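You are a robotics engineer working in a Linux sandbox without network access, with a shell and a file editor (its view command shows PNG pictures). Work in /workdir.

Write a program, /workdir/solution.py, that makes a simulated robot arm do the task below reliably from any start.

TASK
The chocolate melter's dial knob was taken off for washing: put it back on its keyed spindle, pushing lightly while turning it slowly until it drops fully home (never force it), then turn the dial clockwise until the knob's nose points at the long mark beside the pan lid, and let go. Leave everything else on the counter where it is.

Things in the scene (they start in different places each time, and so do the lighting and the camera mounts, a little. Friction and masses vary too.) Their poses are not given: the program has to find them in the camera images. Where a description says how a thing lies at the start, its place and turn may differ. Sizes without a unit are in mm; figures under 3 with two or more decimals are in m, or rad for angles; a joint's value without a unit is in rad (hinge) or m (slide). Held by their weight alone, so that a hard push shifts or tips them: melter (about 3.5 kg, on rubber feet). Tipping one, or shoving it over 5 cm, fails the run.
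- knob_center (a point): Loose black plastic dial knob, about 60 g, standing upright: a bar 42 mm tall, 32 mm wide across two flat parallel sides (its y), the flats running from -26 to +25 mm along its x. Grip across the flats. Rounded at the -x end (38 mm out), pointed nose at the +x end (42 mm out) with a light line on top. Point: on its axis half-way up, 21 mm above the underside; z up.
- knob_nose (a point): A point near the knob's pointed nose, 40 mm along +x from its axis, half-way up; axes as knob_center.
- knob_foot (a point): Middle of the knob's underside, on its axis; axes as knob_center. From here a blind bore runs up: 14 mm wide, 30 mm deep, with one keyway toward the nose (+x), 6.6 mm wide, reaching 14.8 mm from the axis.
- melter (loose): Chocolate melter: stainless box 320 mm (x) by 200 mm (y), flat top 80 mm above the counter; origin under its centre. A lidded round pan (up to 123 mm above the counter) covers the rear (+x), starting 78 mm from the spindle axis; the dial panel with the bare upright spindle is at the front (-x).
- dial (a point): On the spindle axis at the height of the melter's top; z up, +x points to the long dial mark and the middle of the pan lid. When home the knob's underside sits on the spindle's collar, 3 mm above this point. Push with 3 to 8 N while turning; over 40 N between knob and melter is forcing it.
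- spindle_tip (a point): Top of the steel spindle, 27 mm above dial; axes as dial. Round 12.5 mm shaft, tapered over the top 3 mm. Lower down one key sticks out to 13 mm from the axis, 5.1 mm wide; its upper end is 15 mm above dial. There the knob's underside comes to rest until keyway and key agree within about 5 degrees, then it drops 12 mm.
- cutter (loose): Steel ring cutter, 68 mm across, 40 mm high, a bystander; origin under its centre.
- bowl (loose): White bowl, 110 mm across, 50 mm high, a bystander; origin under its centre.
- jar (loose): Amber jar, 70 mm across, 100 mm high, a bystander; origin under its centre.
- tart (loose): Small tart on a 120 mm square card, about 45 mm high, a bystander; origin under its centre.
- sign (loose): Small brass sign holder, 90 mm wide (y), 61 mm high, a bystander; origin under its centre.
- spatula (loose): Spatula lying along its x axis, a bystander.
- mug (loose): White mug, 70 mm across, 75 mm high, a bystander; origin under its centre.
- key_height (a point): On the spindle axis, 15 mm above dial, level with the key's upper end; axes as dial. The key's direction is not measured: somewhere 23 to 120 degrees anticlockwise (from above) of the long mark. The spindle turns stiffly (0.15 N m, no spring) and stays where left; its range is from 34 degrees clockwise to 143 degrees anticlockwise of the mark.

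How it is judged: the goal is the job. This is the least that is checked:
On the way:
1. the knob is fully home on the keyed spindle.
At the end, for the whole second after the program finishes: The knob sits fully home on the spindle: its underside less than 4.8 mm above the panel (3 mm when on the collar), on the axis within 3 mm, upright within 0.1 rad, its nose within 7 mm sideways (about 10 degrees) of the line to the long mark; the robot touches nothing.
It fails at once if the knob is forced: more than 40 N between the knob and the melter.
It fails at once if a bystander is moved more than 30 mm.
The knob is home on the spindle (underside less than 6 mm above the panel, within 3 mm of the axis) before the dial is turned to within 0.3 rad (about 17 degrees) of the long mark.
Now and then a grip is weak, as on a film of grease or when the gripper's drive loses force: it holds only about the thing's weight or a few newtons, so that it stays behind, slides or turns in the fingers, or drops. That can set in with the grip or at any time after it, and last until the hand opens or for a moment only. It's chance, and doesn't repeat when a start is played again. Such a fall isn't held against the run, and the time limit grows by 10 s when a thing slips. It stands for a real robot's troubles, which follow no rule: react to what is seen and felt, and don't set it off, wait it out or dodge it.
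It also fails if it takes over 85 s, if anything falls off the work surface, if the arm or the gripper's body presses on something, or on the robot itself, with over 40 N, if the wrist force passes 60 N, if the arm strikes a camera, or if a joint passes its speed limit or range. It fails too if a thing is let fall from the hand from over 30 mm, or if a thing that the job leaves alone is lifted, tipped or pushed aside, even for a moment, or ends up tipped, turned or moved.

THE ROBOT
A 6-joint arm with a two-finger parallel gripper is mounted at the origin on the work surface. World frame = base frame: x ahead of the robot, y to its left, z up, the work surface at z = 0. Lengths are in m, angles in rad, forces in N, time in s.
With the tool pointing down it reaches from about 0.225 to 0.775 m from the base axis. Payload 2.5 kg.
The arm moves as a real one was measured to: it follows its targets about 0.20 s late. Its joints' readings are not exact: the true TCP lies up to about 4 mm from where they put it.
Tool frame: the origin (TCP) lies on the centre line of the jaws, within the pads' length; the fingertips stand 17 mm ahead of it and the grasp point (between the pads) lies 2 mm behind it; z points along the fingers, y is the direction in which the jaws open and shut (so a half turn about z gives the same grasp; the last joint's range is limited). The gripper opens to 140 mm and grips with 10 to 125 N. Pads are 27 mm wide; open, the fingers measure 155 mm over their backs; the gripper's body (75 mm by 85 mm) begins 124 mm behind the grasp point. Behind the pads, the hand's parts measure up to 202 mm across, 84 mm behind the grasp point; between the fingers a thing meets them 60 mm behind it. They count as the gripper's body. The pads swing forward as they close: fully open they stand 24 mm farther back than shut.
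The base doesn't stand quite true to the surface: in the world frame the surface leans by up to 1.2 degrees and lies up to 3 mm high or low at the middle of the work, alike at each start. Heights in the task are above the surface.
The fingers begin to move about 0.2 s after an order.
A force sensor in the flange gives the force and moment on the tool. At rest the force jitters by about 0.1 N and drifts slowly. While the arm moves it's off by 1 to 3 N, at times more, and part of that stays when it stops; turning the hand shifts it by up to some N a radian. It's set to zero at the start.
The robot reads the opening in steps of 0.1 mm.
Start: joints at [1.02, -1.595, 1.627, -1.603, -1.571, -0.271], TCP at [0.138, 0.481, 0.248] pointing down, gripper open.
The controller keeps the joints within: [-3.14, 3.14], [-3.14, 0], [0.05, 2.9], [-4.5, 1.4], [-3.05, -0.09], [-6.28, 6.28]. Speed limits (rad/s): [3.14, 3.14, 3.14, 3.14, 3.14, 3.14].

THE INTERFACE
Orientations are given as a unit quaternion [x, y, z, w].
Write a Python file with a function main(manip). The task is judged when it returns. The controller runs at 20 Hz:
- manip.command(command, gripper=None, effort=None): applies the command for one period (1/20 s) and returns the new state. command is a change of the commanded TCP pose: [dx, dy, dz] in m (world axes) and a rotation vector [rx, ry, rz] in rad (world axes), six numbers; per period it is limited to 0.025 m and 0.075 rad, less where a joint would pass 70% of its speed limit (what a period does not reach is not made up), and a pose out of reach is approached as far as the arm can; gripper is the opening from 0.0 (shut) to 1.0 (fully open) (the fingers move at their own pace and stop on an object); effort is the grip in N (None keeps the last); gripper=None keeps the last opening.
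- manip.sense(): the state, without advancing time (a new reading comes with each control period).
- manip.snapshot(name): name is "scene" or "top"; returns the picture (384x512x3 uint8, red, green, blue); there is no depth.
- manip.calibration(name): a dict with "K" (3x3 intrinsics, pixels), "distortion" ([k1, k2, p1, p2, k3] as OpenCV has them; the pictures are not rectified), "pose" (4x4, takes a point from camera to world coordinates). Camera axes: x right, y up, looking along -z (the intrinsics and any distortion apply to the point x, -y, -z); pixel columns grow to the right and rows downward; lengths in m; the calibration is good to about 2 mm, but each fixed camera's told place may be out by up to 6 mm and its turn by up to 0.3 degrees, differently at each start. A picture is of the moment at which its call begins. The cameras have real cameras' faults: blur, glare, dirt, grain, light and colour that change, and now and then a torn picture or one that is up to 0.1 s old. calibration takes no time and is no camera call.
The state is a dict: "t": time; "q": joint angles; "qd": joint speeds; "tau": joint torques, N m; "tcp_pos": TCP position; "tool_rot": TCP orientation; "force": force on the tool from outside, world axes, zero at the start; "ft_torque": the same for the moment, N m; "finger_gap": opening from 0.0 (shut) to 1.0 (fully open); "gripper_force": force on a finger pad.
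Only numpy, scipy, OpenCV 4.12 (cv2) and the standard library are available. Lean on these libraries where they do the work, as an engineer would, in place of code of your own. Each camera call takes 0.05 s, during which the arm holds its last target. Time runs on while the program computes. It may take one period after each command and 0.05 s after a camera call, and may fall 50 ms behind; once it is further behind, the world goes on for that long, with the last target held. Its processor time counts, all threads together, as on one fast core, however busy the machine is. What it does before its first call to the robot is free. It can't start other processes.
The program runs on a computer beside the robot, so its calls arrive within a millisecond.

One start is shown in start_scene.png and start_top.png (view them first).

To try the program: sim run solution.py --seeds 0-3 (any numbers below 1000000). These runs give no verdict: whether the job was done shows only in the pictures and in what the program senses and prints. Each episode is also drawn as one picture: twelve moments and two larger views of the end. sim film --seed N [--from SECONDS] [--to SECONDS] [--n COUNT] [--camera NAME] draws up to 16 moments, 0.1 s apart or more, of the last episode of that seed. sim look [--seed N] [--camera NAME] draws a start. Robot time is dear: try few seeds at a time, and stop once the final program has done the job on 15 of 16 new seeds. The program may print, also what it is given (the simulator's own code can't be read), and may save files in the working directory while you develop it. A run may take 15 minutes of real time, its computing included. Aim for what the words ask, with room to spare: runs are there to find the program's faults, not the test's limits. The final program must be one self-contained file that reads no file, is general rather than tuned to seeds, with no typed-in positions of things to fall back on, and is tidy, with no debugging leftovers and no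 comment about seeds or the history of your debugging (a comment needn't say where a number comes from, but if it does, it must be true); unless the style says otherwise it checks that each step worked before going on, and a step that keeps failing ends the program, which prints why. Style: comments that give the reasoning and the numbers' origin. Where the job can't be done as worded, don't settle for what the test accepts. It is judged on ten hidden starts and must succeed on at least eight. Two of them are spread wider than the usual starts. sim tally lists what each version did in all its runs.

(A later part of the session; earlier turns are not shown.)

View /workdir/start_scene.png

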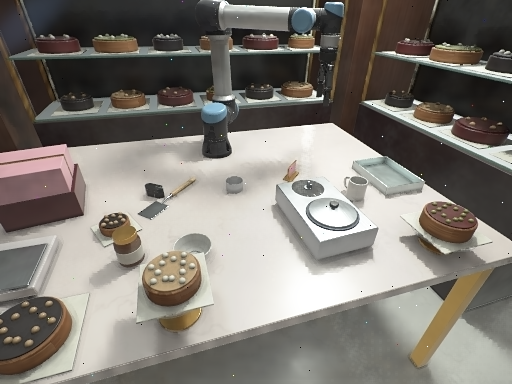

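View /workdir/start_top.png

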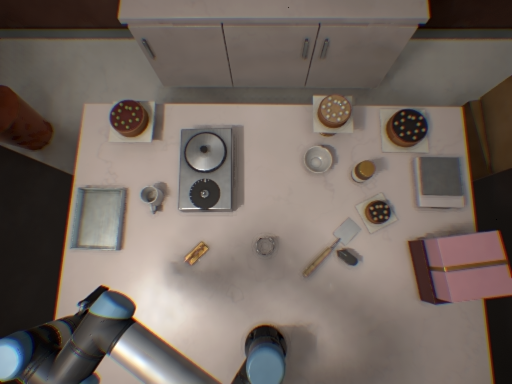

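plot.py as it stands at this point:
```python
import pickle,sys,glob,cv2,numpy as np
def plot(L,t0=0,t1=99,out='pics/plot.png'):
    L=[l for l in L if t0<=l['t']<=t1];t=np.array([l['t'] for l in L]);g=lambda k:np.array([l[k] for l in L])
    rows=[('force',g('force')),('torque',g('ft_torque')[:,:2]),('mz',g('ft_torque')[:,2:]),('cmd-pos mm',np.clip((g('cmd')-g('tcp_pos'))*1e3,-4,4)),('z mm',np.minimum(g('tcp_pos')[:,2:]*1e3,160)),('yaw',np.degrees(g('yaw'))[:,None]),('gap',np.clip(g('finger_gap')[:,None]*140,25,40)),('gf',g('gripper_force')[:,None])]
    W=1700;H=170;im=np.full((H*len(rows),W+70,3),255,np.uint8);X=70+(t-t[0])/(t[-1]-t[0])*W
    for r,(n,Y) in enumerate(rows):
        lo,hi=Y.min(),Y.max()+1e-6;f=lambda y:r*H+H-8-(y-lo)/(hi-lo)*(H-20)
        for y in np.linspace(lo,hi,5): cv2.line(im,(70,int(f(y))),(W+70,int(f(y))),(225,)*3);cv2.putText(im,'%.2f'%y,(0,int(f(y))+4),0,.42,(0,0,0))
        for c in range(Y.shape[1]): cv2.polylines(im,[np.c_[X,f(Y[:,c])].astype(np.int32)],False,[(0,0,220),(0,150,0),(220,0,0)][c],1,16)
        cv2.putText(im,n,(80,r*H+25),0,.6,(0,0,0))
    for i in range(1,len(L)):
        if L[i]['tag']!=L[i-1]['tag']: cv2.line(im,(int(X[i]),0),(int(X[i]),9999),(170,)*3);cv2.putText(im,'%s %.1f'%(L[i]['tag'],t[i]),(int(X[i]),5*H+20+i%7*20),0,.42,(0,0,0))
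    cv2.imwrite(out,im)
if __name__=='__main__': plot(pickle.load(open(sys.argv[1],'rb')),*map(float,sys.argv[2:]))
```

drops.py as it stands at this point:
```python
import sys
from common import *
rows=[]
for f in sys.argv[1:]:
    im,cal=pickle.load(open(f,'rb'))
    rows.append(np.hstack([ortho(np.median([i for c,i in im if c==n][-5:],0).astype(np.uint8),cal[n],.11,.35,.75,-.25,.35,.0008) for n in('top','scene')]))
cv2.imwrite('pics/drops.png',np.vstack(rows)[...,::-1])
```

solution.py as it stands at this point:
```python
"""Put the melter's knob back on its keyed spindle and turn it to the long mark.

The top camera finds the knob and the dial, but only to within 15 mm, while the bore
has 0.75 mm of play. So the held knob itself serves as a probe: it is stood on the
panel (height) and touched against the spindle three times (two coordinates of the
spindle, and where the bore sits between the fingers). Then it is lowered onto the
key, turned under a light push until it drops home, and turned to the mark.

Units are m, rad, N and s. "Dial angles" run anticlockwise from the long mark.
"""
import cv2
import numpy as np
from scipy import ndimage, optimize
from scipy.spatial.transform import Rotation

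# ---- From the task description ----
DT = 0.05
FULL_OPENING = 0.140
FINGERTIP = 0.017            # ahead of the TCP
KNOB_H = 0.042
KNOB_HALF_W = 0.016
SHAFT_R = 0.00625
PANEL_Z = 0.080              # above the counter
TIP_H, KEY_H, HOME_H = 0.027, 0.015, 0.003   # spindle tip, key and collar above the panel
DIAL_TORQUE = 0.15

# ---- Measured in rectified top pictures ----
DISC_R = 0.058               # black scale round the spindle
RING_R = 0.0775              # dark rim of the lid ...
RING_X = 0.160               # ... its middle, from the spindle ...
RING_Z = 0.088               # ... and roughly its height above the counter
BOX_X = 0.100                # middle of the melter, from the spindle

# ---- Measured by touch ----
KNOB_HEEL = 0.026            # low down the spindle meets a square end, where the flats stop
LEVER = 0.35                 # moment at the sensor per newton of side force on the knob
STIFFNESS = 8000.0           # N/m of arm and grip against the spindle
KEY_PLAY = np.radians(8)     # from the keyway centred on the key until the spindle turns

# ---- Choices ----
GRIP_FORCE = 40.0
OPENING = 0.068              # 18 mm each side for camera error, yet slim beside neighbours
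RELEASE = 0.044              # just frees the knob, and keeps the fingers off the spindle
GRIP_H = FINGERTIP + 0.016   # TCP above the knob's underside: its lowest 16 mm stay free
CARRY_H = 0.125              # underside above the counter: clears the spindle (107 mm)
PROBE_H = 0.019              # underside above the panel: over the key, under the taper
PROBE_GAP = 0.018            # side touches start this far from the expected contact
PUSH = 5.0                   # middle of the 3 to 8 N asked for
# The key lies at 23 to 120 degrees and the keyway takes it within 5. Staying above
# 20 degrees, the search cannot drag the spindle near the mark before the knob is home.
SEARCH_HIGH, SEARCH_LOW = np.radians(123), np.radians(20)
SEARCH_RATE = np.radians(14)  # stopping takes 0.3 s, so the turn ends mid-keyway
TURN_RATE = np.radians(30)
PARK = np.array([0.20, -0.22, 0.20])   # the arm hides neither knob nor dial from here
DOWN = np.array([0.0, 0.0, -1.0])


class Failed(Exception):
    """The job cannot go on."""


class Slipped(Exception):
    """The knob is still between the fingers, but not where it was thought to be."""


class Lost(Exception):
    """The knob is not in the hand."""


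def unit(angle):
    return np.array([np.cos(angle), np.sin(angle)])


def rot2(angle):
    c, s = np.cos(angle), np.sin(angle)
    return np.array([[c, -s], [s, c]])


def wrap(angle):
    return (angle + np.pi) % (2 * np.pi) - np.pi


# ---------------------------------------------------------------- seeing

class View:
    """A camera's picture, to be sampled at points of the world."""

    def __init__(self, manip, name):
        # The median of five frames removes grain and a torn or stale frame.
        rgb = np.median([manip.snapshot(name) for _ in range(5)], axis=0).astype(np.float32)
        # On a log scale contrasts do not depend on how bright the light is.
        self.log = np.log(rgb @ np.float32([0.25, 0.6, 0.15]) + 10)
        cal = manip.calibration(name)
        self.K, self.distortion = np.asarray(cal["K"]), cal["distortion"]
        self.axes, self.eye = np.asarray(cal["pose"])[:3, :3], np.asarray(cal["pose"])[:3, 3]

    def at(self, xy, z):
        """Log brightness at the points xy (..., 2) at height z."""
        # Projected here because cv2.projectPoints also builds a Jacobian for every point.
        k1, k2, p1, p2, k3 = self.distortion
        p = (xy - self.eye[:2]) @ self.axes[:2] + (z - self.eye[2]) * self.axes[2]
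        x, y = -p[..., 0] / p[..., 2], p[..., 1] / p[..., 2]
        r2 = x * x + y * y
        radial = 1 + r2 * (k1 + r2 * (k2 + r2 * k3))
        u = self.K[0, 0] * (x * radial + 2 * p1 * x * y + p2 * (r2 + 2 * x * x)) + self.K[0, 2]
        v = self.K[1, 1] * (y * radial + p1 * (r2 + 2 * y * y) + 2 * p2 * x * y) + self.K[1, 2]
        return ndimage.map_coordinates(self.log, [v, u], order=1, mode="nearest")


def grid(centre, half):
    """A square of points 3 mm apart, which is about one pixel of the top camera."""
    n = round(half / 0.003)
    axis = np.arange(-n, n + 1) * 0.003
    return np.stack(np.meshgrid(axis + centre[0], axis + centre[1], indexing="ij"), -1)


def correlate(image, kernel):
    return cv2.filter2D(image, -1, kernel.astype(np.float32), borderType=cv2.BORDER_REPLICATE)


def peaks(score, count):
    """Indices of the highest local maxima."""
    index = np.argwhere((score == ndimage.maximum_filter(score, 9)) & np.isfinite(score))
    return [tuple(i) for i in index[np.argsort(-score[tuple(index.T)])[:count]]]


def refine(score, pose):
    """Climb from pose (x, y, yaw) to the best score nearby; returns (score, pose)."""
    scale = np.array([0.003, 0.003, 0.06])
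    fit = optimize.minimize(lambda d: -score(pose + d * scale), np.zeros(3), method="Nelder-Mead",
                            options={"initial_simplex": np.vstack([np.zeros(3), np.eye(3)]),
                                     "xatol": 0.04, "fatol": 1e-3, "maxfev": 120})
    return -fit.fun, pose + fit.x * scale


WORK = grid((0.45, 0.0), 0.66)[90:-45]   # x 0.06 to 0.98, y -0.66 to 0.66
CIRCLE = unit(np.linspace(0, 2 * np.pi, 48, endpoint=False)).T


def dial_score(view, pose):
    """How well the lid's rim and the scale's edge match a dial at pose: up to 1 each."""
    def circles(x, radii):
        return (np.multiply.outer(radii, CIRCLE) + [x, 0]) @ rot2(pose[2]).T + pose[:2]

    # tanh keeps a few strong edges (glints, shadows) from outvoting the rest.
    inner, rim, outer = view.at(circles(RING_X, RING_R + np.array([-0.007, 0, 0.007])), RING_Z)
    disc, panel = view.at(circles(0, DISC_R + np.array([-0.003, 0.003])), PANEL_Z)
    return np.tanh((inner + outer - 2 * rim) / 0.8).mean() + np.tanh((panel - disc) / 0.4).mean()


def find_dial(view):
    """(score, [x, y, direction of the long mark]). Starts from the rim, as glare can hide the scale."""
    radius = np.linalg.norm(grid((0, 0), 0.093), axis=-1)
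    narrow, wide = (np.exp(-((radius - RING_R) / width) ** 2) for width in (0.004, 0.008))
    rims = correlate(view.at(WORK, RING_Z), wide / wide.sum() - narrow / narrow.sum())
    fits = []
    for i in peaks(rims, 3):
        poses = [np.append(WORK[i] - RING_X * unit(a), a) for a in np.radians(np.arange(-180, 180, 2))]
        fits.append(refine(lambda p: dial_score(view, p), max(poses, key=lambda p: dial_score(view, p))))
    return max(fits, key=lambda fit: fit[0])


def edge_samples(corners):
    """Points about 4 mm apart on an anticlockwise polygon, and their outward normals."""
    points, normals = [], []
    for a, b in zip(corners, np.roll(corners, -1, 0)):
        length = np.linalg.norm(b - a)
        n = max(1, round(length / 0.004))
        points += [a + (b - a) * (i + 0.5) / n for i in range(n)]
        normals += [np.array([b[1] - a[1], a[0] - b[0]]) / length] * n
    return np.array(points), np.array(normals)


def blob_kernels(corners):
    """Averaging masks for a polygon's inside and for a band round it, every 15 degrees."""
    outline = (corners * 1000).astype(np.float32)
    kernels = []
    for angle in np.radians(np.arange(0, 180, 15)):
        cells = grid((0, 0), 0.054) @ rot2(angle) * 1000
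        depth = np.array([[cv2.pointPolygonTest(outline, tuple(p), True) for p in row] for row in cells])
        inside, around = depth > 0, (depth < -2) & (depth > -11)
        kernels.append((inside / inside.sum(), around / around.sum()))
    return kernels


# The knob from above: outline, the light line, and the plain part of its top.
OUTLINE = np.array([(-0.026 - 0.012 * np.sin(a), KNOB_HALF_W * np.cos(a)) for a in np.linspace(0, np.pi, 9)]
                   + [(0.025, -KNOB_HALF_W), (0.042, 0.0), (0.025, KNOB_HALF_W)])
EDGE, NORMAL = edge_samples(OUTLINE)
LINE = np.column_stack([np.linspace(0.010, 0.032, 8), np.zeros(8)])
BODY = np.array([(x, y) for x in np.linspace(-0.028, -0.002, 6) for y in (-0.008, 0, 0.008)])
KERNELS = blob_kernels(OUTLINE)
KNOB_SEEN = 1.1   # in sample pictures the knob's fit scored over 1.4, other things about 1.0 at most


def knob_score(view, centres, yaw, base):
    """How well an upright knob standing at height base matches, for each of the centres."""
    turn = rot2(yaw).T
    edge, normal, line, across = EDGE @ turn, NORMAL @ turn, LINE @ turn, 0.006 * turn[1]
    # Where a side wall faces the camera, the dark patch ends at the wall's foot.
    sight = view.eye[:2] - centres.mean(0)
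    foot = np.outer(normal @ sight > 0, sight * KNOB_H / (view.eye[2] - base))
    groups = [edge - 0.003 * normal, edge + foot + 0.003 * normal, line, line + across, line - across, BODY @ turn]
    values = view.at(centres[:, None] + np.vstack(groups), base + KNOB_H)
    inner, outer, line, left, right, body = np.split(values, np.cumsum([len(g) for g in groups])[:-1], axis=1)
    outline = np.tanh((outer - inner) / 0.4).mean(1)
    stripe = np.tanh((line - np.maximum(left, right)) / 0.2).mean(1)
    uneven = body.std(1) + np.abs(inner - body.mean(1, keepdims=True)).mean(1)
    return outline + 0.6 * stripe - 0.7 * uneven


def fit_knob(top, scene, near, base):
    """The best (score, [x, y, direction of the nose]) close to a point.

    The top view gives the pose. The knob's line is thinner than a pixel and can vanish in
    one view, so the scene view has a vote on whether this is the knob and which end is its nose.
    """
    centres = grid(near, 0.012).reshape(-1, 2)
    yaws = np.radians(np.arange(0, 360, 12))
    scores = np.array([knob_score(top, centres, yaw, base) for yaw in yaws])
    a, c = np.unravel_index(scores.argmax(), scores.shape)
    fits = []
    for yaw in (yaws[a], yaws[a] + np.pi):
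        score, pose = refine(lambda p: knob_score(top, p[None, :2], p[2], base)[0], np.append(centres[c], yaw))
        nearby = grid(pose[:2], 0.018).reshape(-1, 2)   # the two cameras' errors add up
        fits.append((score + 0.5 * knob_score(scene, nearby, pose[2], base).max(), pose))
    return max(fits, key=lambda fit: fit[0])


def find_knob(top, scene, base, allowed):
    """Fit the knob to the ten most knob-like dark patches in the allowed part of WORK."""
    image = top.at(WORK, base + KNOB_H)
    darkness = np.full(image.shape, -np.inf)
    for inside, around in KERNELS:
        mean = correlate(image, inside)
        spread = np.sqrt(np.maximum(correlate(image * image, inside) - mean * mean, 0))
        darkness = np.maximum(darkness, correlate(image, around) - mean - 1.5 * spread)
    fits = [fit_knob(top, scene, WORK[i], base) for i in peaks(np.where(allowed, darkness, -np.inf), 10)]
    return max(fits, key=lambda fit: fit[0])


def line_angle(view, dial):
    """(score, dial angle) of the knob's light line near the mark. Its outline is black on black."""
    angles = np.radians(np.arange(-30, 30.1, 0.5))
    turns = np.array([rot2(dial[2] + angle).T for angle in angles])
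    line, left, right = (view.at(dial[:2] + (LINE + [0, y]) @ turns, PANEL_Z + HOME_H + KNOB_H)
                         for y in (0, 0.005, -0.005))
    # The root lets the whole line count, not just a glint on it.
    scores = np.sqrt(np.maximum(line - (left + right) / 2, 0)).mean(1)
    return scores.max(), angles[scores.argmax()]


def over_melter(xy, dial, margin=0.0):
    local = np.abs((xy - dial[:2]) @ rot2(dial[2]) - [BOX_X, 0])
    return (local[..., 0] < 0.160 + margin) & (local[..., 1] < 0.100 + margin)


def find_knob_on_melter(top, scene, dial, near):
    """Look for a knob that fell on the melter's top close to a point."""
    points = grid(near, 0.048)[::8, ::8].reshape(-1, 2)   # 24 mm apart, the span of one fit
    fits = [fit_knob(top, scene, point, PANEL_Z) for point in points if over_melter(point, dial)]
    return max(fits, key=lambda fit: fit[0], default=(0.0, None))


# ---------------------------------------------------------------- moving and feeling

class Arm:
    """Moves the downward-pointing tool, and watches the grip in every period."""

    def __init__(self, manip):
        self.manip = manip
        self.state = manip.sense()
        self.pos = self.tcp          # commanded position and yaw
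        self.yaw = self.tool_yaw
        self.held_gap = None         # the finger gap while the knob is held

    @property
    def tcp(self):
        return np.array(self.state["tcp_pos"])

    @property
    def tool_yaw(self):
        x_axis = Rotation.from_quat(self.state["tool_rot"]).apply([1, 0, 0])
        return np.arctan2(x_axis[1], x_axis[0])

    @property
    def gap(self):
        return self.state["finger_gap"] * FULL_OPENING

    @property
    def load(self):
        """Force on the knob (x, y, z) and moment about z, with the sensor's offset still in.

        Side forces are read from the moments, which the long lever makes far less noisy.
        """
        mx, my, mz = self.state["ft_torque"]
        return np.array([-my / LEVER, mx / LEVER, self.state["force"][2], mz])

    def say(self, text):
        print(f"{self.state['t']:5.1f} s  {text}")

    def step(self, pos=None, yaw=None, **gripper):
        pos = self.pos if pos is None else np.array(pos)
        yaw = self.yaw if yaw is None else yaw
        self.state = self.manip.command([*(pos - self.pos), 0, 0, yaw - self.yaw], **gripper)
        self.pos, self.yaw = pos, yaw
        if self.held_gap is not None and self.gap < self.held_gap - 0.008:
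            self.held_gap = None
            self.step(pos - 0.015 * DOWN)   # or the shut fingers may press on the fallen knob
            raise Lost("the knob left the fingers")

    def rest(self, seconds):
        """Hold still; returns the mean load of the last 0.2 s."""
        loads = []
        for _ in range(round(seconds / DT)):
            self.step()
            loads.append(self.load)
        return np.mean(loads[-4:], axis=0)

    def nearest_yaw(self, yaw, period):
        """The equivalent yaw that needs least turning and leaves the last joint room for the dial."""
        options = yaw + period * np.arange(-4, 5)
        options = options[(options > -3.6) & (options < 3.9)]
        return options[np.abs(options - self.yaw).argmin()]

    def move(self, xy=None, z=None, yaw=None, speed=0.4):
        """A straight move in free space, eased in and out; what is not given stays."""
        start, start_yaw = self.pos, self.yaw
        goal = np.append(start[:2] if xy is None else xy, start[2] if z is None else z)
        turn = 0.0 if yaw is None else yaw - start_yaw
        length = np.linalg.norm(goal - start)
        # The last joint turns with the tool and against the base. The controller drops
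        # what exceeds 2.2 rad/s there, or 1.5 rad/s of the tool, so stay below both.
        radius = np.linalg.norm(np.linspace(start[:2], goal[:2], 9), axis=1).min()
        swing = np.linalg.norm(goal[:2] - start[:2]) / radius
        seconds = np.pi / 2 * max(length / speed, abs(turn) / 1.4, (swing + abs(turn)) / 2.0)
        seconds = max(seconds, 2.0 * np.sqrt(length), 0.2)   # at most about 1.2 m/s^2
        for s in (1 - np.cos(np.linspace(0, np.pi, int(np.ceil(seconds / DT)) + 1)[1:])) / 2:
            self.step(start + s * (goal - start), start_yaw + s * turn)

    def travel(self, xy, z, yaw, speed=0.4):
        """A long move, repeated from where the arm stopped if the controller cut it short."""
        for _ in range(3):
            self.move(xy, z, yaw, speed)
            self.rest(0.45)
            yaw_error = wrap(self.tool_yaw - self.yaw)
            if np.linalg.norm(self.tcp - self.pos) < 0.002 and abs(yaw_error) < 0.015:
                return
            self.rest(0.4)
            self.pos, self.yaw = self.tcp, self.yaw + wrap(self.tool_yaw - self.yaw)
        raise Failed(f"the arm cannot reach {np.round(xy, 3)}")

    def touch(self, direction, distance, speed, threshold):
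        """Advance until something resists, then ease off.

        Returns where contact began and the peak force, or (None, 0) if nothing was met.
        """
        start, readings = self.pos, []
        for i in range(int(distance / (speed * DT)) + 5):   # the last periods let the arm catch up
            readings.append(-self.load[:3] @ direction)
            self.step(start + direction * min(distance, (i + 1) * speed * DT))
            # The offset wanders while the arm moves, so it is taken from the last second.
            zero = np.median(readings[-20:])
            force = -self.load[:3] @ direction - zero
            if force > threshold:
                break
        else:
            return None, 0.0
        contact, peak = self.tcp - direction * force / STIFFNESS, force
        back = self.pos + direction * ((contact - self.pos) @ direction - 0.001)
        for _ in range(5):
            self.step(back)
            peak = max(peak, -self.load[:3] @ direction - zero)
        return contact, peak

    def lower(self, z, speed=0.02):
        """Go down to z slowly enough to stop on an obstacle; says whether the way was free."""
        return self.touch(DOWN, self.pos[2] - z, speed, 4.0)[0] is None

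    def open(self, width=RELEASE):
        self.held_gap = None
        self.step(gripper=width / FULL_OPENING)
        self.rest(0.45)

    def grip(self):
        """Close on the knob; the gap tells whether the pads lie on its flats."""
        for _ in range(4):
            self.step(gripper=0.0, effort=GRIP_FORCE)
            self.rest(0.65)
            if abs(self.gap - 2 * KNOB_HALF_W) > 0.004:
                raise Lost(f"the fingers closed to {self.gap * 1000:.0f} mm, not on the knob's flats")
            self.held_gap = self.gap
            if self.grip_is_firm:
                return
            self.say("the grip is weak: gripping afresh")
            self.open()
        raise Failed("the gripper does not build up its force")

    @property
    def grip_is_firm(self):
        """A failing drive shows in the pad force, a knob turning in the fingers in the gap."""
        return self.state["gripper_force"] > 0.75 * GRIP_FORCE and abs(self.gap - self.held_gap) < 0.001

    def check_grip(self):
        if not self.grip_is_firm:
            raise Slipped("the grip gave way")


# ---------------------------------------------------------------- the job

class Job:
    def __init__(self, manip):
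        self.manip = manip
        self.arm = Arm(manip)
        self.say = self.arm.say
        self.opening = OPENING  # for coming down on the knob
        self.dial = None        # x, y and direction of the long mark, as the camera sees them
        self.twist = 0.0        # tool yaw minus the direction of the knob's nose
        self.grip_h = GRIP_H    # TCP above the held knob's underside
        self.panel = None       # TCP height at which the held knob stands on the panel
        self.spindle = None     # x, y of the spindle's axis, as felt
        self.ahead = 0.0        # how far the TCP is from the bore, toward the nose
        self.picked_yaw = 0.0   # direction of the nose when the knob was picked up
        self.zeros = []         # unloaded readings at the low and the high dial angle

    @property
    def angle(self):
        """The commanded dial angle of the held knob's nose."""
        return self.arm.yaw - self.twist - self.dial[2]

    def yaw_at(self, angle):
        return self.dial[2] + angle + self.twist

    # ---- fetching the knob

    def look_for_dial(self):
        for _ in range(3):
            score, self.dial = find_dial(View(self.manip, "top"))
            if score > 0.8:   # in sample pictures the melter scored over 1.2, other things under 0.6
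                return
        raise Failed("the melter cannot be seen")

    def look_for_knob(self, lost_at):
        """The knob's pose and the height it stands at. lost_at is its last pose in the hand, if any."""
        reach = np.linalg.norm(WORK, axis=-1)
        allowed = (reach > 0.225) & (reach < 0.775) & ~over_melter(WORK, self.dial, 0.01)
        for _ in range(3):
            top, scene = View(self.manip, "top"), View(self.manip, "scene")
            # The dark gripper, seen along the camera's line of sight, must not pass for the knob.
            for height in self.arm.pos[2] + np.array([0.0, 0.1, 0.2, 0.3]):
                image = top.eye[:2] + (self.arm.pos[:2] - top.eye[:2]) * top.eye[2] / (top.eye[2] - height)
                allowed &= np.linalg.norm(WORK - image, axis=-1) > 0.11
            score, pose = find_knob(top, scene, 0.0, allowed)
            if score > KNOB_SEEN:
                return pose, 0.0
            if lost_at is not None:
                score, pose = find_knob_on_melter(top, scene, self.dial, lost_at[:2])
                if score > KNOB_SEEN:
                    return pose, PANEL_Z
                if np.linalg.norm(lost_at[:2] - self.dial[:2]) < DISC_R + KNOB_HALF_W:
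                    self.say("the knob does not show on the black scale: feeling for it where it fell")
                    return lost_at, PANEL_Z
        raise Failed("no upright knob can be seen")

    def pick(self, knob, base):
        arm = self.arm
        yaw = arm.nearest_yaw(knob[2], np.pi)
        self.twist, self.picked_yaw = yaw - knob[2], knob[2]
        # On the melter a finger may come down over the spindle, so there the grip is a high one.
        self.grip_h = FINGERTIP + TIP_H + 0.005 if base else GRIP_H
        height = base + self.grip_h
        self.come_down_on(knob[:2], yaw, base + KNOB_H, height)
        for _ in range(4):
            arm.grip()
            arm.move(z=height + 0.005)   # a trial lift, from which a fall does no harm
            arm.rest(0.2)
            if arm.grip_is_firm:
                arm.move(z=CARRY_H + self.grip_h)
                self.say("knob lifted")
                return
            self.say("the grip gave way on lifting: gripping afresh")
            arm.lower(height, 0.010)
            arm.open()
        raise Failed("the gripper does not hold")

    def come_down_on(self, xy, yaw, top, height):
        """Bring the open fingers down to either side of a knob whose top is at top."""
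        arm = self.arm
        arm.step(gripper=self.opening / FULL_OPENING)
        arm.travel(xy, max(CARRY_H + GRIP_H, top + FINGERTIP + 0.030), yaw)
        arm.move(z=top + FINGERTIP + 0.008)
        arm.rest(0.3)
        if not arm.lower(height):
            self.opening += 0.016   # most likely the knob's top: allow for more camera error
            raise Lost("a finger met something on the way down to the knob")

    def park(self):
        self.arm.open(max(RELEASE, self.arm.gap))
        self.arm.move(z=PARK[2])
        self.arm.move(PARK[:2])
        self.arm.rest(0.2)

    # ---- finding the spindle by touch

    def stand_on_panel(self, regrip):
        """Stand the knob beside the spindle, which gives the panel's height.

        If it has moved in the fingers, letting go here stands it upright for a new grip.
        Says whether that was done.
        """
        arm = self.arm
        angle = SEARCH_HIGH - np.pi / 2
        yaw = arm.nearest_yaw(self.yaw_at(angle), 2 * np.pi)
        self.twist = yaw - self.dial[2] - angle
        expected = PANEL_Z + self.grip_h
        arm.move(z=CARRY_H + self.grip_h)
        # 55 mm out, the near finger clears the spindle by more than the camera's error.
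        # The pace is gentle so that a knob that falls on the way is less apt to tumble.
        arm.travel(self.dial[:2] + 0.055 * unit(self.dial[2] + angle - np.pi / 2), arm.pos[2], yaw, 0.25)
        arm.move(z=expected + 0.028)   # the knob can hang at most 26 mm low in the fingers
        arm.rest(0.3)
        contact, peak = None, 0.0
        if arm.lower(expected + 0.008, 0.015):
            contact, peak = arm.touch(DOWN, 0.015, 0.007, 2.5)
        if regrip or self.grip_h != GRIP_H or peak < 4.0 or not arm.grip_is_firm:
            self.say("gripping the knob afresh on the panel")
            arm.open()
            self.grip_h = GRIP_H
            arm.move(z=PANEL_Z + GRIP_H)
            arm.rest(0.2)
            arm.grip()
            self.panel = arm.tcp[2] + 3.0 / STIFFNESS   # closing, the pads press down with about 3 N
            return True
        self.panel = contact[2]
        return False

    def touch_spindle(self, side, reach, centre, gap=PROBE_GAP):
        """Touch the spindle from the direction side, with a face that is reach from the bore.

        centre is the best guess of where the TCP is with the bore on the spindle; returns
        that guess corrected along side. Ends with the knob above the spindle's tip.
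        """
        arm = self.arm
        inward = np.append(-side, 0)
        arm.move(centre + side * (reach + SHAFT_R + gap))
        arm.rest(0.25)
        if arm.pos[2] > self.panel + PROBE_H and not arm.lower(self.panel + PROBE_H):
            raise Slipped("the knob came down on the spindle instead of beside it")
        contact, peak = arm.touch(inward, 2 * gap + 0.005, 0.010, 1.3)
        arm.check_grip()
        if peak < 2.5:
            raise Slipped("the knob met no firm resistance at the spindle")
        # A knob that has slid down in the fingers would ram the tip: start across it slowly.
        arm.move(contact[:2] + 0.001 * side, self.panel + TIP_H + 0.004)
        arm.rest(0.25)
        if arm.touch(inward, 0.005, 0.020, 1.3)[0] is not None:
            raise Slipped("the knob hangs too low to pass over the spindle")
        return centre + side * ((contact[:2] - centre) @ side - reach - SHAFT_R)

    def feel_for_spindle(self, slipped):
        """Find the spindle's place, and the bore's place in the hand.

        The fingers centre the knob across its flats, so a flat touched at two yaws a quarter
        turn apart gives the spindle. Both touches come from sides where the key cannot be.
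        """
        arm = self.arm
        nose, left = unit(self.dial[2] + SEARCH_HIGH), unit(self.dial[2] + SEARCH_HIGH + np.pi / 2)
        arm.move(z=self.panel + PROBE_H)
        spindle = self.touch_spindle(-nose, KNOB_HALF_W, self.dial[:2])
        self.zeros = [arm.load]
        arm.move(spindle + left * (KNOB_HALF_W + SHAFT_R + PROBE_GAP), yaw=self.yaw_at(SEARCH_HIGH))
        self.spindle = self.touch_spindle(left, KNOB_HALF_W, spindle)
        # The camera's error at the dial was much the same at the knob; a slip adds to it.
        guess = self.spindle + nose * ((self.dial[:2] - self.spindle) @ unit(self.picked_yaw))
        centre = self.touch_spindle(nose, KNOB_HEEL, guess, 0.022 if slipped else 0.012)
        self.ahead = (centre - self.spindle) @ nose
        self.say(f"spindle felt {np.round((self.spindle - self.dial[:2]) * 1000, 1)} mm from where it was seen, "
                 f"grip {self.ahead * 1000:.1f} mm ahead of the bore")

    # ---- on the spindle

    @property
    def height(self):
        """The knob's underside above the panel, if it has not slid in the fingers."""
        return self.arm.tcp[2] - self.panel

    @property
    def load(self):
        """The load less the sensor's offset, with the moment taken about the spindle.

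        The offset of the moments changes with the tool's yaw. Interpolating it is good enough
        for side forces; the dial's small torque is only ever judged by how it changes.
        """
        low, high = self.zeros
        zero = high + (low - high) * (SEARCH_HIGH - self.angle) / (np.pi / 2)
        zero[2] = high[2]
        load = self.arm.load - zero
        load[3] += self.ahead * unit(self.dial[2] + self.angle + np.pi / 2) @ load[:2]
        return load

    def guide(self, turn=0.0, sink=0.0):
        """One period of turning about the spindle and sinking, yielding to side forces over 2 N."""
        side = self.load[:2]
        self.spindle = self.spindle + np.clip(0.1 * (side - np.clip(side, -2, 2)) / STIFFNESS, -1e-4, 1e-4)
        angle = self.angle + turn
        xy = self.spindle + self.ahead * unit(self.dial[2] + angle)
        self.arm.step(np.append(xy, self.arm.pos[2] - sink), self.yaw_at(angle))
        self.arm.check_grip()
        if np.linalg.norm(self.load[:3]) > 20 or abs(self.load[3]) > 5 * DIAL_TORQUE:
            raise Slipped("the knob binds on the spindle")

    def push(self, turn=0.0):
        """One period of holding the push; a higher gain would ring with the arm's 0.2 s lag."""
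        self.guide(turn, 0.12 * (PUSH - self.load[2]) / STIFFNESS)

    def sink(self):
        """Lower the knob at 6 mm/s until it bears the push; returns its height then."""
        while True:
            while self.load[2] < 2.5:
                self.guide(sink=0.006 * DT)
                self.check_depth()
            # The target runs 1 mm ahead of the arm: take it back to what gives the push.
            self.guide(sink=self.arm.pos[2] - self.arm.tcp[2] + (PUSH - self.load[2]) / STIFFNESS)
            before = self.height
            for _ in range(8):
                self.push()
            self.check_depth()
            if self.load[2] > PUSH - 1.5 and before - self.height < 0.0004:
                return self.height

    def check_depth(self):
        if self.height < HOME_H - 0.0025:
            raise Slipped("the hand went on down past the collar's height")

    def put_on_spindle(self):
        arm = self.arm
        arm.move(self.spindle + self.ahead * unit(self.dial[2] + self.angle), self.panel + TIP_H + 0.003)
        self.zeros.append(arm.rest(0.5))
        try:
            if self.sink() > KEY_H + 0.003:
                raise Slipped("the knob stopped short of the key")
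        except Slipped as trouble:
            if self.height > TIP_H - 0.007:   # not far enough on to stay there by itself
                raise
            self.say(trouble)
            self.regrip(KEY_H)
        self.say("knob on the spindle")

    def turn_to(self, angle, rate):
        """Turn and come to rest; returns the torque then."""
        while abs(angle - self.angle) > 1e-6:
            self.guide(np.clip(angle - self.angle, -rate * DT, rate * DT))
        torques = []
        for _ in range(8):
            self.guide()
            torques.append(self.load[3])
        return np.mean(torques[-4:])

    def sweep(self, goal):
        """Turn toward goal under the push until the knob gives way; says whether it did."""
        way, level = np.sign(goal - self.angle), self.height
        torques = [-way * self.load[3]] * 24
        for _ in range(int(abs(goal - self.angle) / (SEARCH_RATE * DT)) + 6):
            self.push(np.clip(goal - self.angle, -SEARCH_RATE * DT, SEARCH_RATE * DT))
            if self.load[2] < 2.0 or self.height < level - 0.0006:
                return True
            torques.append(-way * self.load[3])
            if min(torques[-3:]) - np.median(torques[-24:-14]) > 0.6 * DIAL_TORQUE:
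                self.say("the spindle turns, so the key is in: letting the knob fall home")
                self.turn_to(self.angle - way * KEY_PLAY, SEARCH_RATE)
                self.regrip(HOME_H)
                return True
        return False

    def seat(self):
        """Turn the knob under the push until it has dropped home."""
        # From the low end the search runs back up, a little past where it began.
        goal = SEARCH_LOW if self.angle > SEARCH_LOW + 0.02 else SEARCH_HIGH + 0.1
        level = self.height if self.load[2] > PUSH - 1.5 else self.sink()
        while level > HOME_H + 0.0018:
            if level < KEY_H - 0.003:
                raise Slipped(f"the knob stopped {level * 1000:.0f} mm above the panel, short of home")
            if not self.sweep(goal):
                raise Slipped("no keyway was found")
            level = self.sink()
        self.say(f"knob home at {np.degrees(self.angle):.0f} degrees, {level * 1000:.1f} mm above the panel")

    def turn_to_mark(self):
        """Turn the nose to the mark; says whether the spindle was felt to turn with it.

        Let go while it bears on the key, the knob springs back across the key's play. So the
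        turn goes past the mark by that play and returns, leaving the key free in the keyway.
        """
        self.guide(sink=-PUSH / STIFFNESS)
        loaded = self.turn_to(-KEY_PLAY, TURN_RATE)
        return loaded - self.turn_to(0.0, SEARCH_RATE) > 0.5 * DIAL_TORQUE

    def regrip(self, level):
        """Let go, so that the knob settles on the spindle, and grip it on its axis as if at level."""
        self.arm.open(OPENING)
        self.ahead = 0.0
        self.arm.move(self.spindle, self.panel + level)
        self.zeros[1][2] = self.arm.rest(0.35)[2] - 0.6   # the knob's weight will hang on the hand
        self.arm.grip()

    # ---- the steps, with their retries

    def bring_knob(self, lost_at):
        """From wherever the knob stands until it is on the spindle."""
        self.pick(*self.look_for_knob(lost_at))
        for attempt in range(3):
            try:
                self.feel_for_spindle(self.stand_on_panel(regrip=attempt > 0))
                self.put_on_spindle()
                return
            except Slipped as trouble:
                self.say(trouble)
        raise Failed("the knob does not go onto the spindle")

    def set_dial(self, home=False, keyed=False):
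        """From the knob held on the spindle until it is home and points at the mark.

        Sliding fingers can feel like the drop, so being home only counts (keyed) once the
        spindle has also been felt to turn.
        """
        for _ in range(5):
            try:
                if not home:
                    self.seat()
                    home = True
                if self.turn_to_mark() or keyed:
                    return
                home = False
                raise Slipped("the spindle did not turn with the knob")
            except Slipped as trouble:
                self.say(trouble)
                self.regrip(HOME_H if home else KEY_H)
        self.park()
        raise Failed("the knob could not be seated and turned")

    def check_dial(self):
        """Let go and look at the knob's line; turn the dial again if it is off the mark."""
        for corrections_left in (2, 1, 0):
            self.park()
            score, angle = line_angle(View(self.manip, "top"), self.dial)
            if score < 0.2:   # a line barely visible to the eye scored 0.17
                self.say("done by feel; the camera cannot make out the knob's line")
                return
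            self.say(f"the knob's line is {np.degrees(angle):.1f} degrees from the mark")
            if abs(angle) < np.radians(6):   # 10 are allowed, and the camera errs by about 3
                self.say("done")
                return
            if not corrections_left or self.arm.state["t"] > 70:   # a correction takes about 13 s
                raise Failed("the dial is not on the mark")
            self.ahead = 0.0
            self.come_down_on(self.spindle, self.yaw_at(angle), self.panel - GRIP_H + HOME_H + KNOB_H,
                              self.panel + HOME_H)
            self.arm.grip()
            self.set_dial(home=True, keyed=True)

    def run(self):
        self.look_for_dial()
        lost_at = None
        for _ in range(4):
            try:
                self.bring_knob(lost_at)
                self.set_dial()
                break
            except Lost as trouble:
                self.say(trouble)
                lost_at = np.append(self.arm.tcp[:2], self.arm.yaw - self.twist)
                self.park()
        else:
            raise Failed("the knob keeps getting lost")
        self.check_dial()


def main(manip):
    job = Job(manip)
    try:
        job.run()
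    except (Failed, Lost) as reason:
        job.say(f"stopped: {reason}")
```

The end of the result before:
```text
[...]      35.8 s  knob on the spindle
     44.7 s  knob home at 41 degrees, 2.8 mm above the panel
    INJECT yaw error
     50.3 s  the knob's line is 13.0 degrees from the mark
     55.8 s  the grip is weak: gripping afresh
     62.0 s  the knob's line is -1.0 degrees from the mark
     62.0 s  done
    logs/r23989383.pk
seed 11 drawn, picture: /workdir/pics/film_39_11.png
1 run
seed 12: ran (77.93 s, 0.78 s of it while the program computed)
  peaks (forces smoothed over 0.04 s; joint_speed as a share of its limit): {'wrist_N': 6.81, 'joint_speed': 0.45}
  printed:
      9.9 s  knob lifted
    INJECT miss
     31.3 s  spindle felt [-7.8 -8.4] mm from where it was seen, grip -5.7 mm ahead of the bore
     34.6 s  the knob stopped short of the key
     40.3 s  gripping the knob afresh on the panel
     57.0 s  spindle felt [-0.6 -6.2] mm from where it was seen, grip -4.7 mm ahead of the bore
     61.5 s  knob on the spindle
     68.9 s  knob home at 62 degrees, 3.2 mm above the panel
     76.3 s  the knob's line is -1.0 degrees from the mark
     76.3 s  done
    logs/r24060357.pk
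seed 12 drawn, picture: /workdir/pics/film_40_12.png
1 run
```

```bash
cd /workdir; python3 plot.py logs/r23899016.pk 48 95; python3 drops.py logs/r23926590.pki
```

View /workdir/pics/plot.png

View /workdir/pics/drops.png

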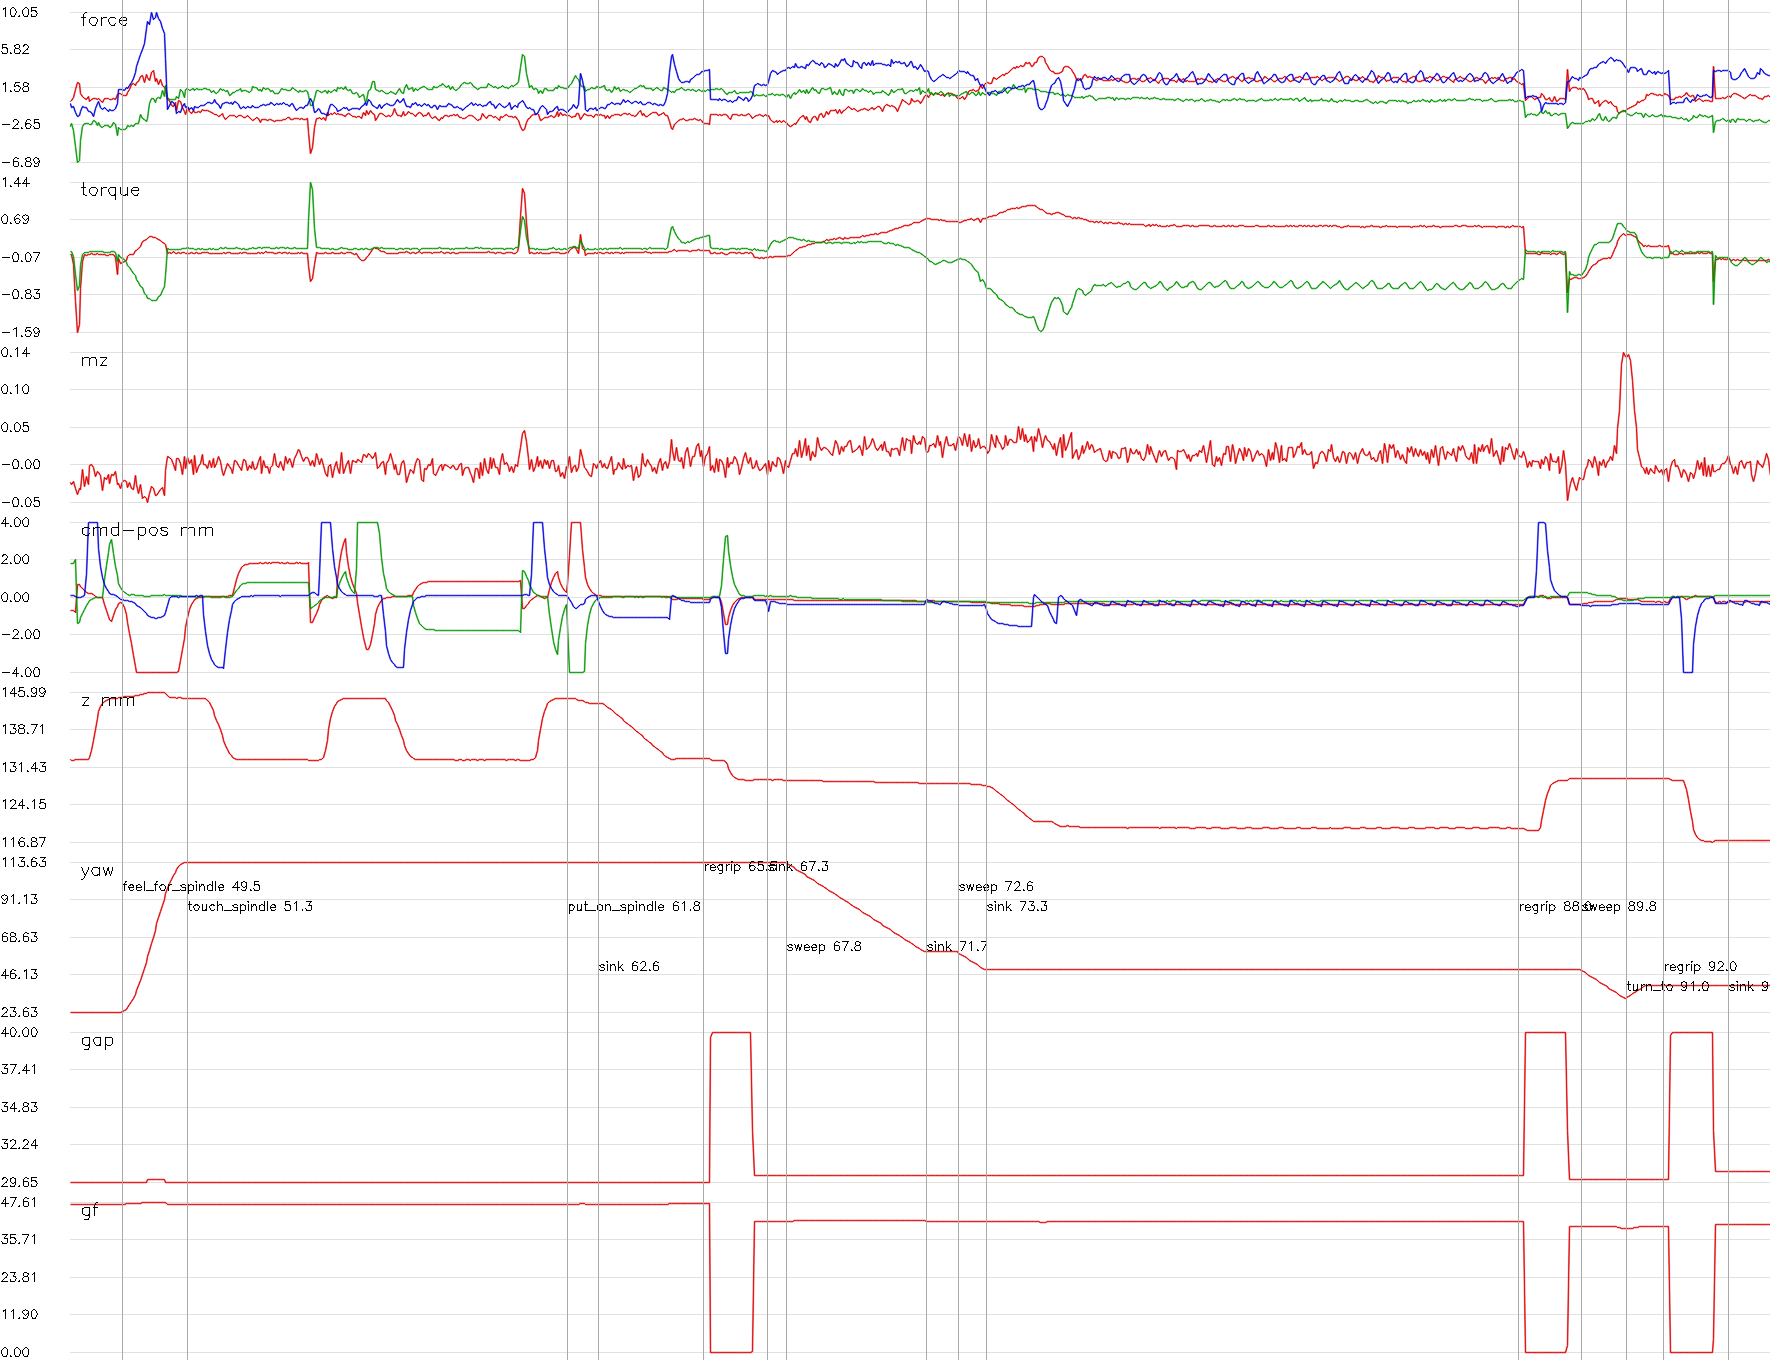

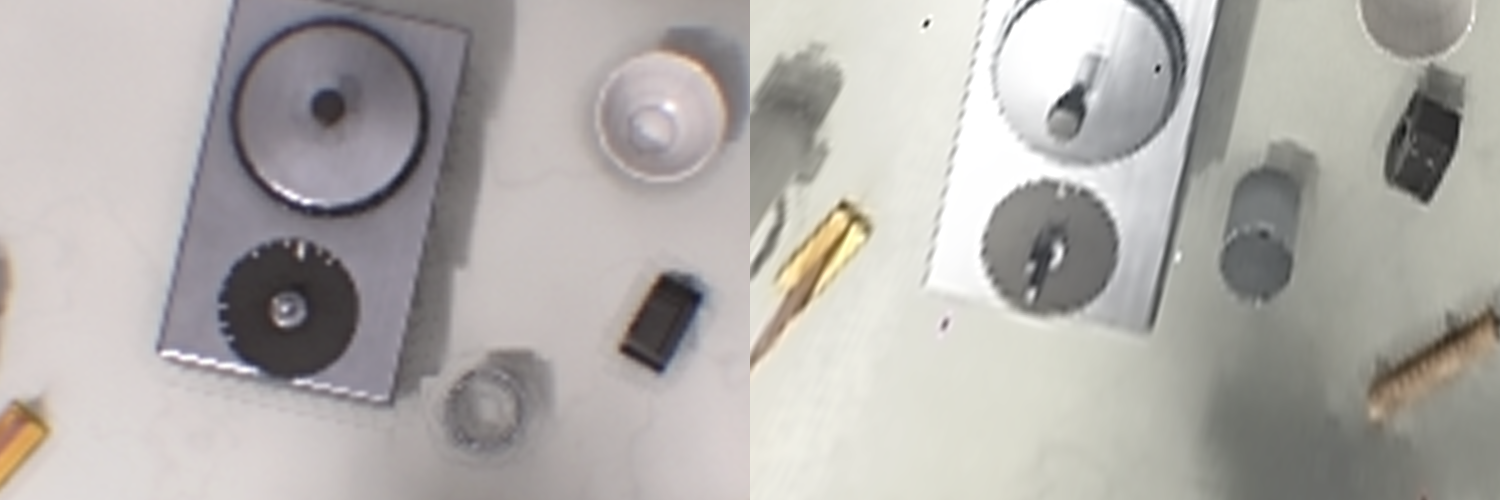

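```bash
cd /workdir; python3 - <<'E'
s=open('solution.py').read()
def rep(a,b):
    global s
    assert s.count(a)==1,a
    s=s.replace(a,b)
def between(a,b,new):
    global s
    i=s.index(a);j=s.index(b,i);s=s[:i]+new+s[j:]
rep("knob is held\n","knob is held\n        self.grip_is_firm = False    # whether the grip has held without a lapse since it closed\n")
between("        if self.held_gap is not None and","    def rest",'''        if self.held_gap is None:
            return
        if self.gap < self.held_gap - 0.008:
            self.held_gap = None
            self.step(pos - 0.015 * DOWN)   # or the shut fingers may press on the fallen knob
            raise Lost("the knob left the fingers")
        # A failing grip shows in the pad force, a knob turning in the fingers in the gap.
        if self.state["gripper_force"] < 0.75 * GRIP_FORCE or abs(self.gap - self.held_gap) > 0.001:
            self.grip_is_firm = False

''')
between("    @property\n    def grip_is_firm","    def check_grip","")
rep('''            self.held_gap = self.gap
            if self.grip''','''            self.held_gap, self.grip_is_firm = self.gap, True
            self.step()
            if self.grip''')
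rep("self.rest(0.65)","self.rest(0.6)")
between("            arm.move(z=height + 0.005)",'        raise Failed("the gripper does not hold','''            arm.move(z=height + 0.005)   # a trial lift, from which a fall does no harm
            arm.rest(0.2)
            if arm.grip_is_firm:
                arm.move(z=CARRY_H + self.grip_h, speed=0.2)
            if arm.grip_is_firm:
                self.say("knob lifted")
                return
            self.say("the grip gave way on lifting: putting the knob back")
            arm.move(z=min(arm.pos[2], height + MAX_SLIDE))
            arm.rest(0.3)
            arm.lower(height, 0.015)
            arm.open()
            arm.move(z=height)
''')
rep("arm.move(z=expected + 0.028)   # the knob can hang at most 26 mm low in the fingers","arm.move(z=expected + MAX_SLIDE)")
rep("CARRY_H = ","MAX_SLIDE = 0.028            # any lower in the fingers, and the knob would have fallen out\nCARRY_H = ")
rep('''        arm.rest(0.25)
        if arm.pos[2] > self.panel''','''        arm.rest(0.25)
        arm.check_grip()
        if arm.pos[2] > self.panel''')
rep('''            raise Slipped("the knob hangs too low to pass over the spindle")
''','''            raise Slipped("the knob hangs too low to pass over the spindle")
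        arm.check_grip()
''')
between("        while True:\n            while self.load[2]","    def check_depth",'''        for _ in range(8):
            if self.load[2] < 2.5:
                while self.load[2] < 2.5:
                    self.guide(sink=0.006 * DT)
                    self.check_depth()
                # The target runs over 1 mm ahead of the arm: take it back to what gives the push.
                self.guide(sink=self.arm.pos[2] - self.arm.tcp[2] + PUSH / STIFFNESS)
            before = self.height
            for _ in range(8):
                self.push()
            self.check_depth()
            if self.load[2] > PUSH - 1.5 and before - self.height < 0.0004:
                return self.height
        raise Slipped("the knob does not come to a firm stop")

''')
rep("over 2 N.","over 1.2 N.");rep("np.clip(side, -2, 2)","np.clip(side, -1.2, 1.2)")
open('solution.py','w').write(s)
E
mv logs/* old; cat solution.py harness.txt > dev.py; sim run dev.py --seeds 100-105
```

```text
seed 100: ran (49.51 s, 0.76 s of it while the program computed)
  peaks (forces smoothed over 0.04 s; joint_speed as a share of its limit): {'wrist_N': 8.72, 'joint_speed': 0.46}
  printed:
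      9.9 s  knob lifted
     32.3 s  spindle felt [3.4 5.5] mm from where it was seen, grip -4.5 mm ahead of the bore
     38.4 s  knob on the spindle
     38.4 s  knob home at 123 degrees, 2.5 mm above the panel
     48.0 s  the knob's line is 0.0 degrees from the mark
     48.0 s  done
    logs/r24135508.pk
seed 101: ran (49.02 s, 0.77 s of it while the program computed)
  peaks (forces smoothed over 0.04 s; joint_speed as a share of its limit): {'wrist_N': 8.16, 'joint_speed': 0.48}
  printed:
     10.1 s  knob lifted
     29.4 s  spindle felt [ 0.8 -2.9] mm from where it was seen, grip 5.6 mm ahead of the bore
     33.5 s  knob on the spindle
     40.8 s  knob home at 56 degrees, 2.9 mm above the panel
     47.5 s  the knob's line is 1.0 degrees from the mark
     47.5 s  done
    logs/r24135628.pk
seed 102: ran (48.21 s, 0.76 s of it while the program computed)
  peaks (forces smoothed over 0.04 s; joint_speed as a share of its limit): {'wrist_N': 7.82, 'joint_speed': 0.43}
  printed:
     10.4 s  knob lifted
     30.1 s  spindle felt [-5.2 -7.4] mm from where it was seen, grip 7.3 mm ahead of the bore
     34.1 s  knob on the spindle
     38.7 s  knob home at 93 degrees, 2.9 mm above the panel
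     46.7 s  the knob's line is -1.5 degrees from the mark
     46.7 s  done
    logs/r24134826.pk
seed 103: ran (48.83 s, 0.78 s of it while the program computed)
  peaks (forces smoothed over 0.04 s; joint_speed as a share of its limit): {'wrist_N': 9.19, 'joint_speed': 0.48}
  printed:
     10.3 s  knob lifted
     31.6 s  spindle felt [ -1.5 -12.1] mm from where it was seen, grip -14.8 mm ahead of the bore
     35.6 s  knob on the spindle
     39.3 s  knob home at 106 degrees, 2.8 mm above the panel
     47.3 s  the knob's line is -1.0 degrees from the mark
     47.3 s  done
    logs/r24136975.pk
seed 104: ran (51.29 s, 0.74 s of it while the program computed)
  peaks (forces smoothed over 0.04 s; joint_speed as a share of its limit): {'wrist_N': 9.2, 'joint_speed': 0.42}
  printed:
     10.5 s  knob lifted
     31.7 s  spindle felt [ 6.3 -4.9] mm from where it was seen, grip -8.9 mm ahead of the bore
     35.8 s  knob on the spindle
     42.6 s  knob home at 62 degrees, 2.9 mm above the panel
     49.7 s  the knob's line is 0.0 degrees from the mark
     49.7 s  done
    logs/r24167812.pk
seed 105: ran (58.7 s, 0.75 s of it while the program computed)
  peaks (forces smoothed over 0.04 s; joint_speed as a share of its limit): {'wrist_N': 7.71, 'joint_speed': 0.43}
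  printed:
     10.2 s  knob lifted
     28.9 s  spindle felt [ -6.6 -11.3] mm from where it was seen, grip 17.9 mm ahead of the bore
     32.9 s  knob on the spindle
     39.5 s  knob home at 66 degrees, 3.0 mm above the panel
     46.6 s  the knob's line is -6.0 degrees from the mark
     57.1 s  the knob's line is 0.5 degrees from the mark
     57.1 s  done
    logs/r24175851.pk
seed 100 drawn, picture: /workdir/pics/film_46_100.png
seed 101 drawn, picture: /workdir/pics/film_46_101.png
seed 102 drawn, picture: /workdir/pics/film_46_102.png
seed 103 drawn, picture: /workdir/pics/film_46_103.png
seed 104 drawn, picture: /workdir/pics/film_46_104.png
seed 105 drawn, picture: /workdir/pics/film_46_105.png
6 run
```

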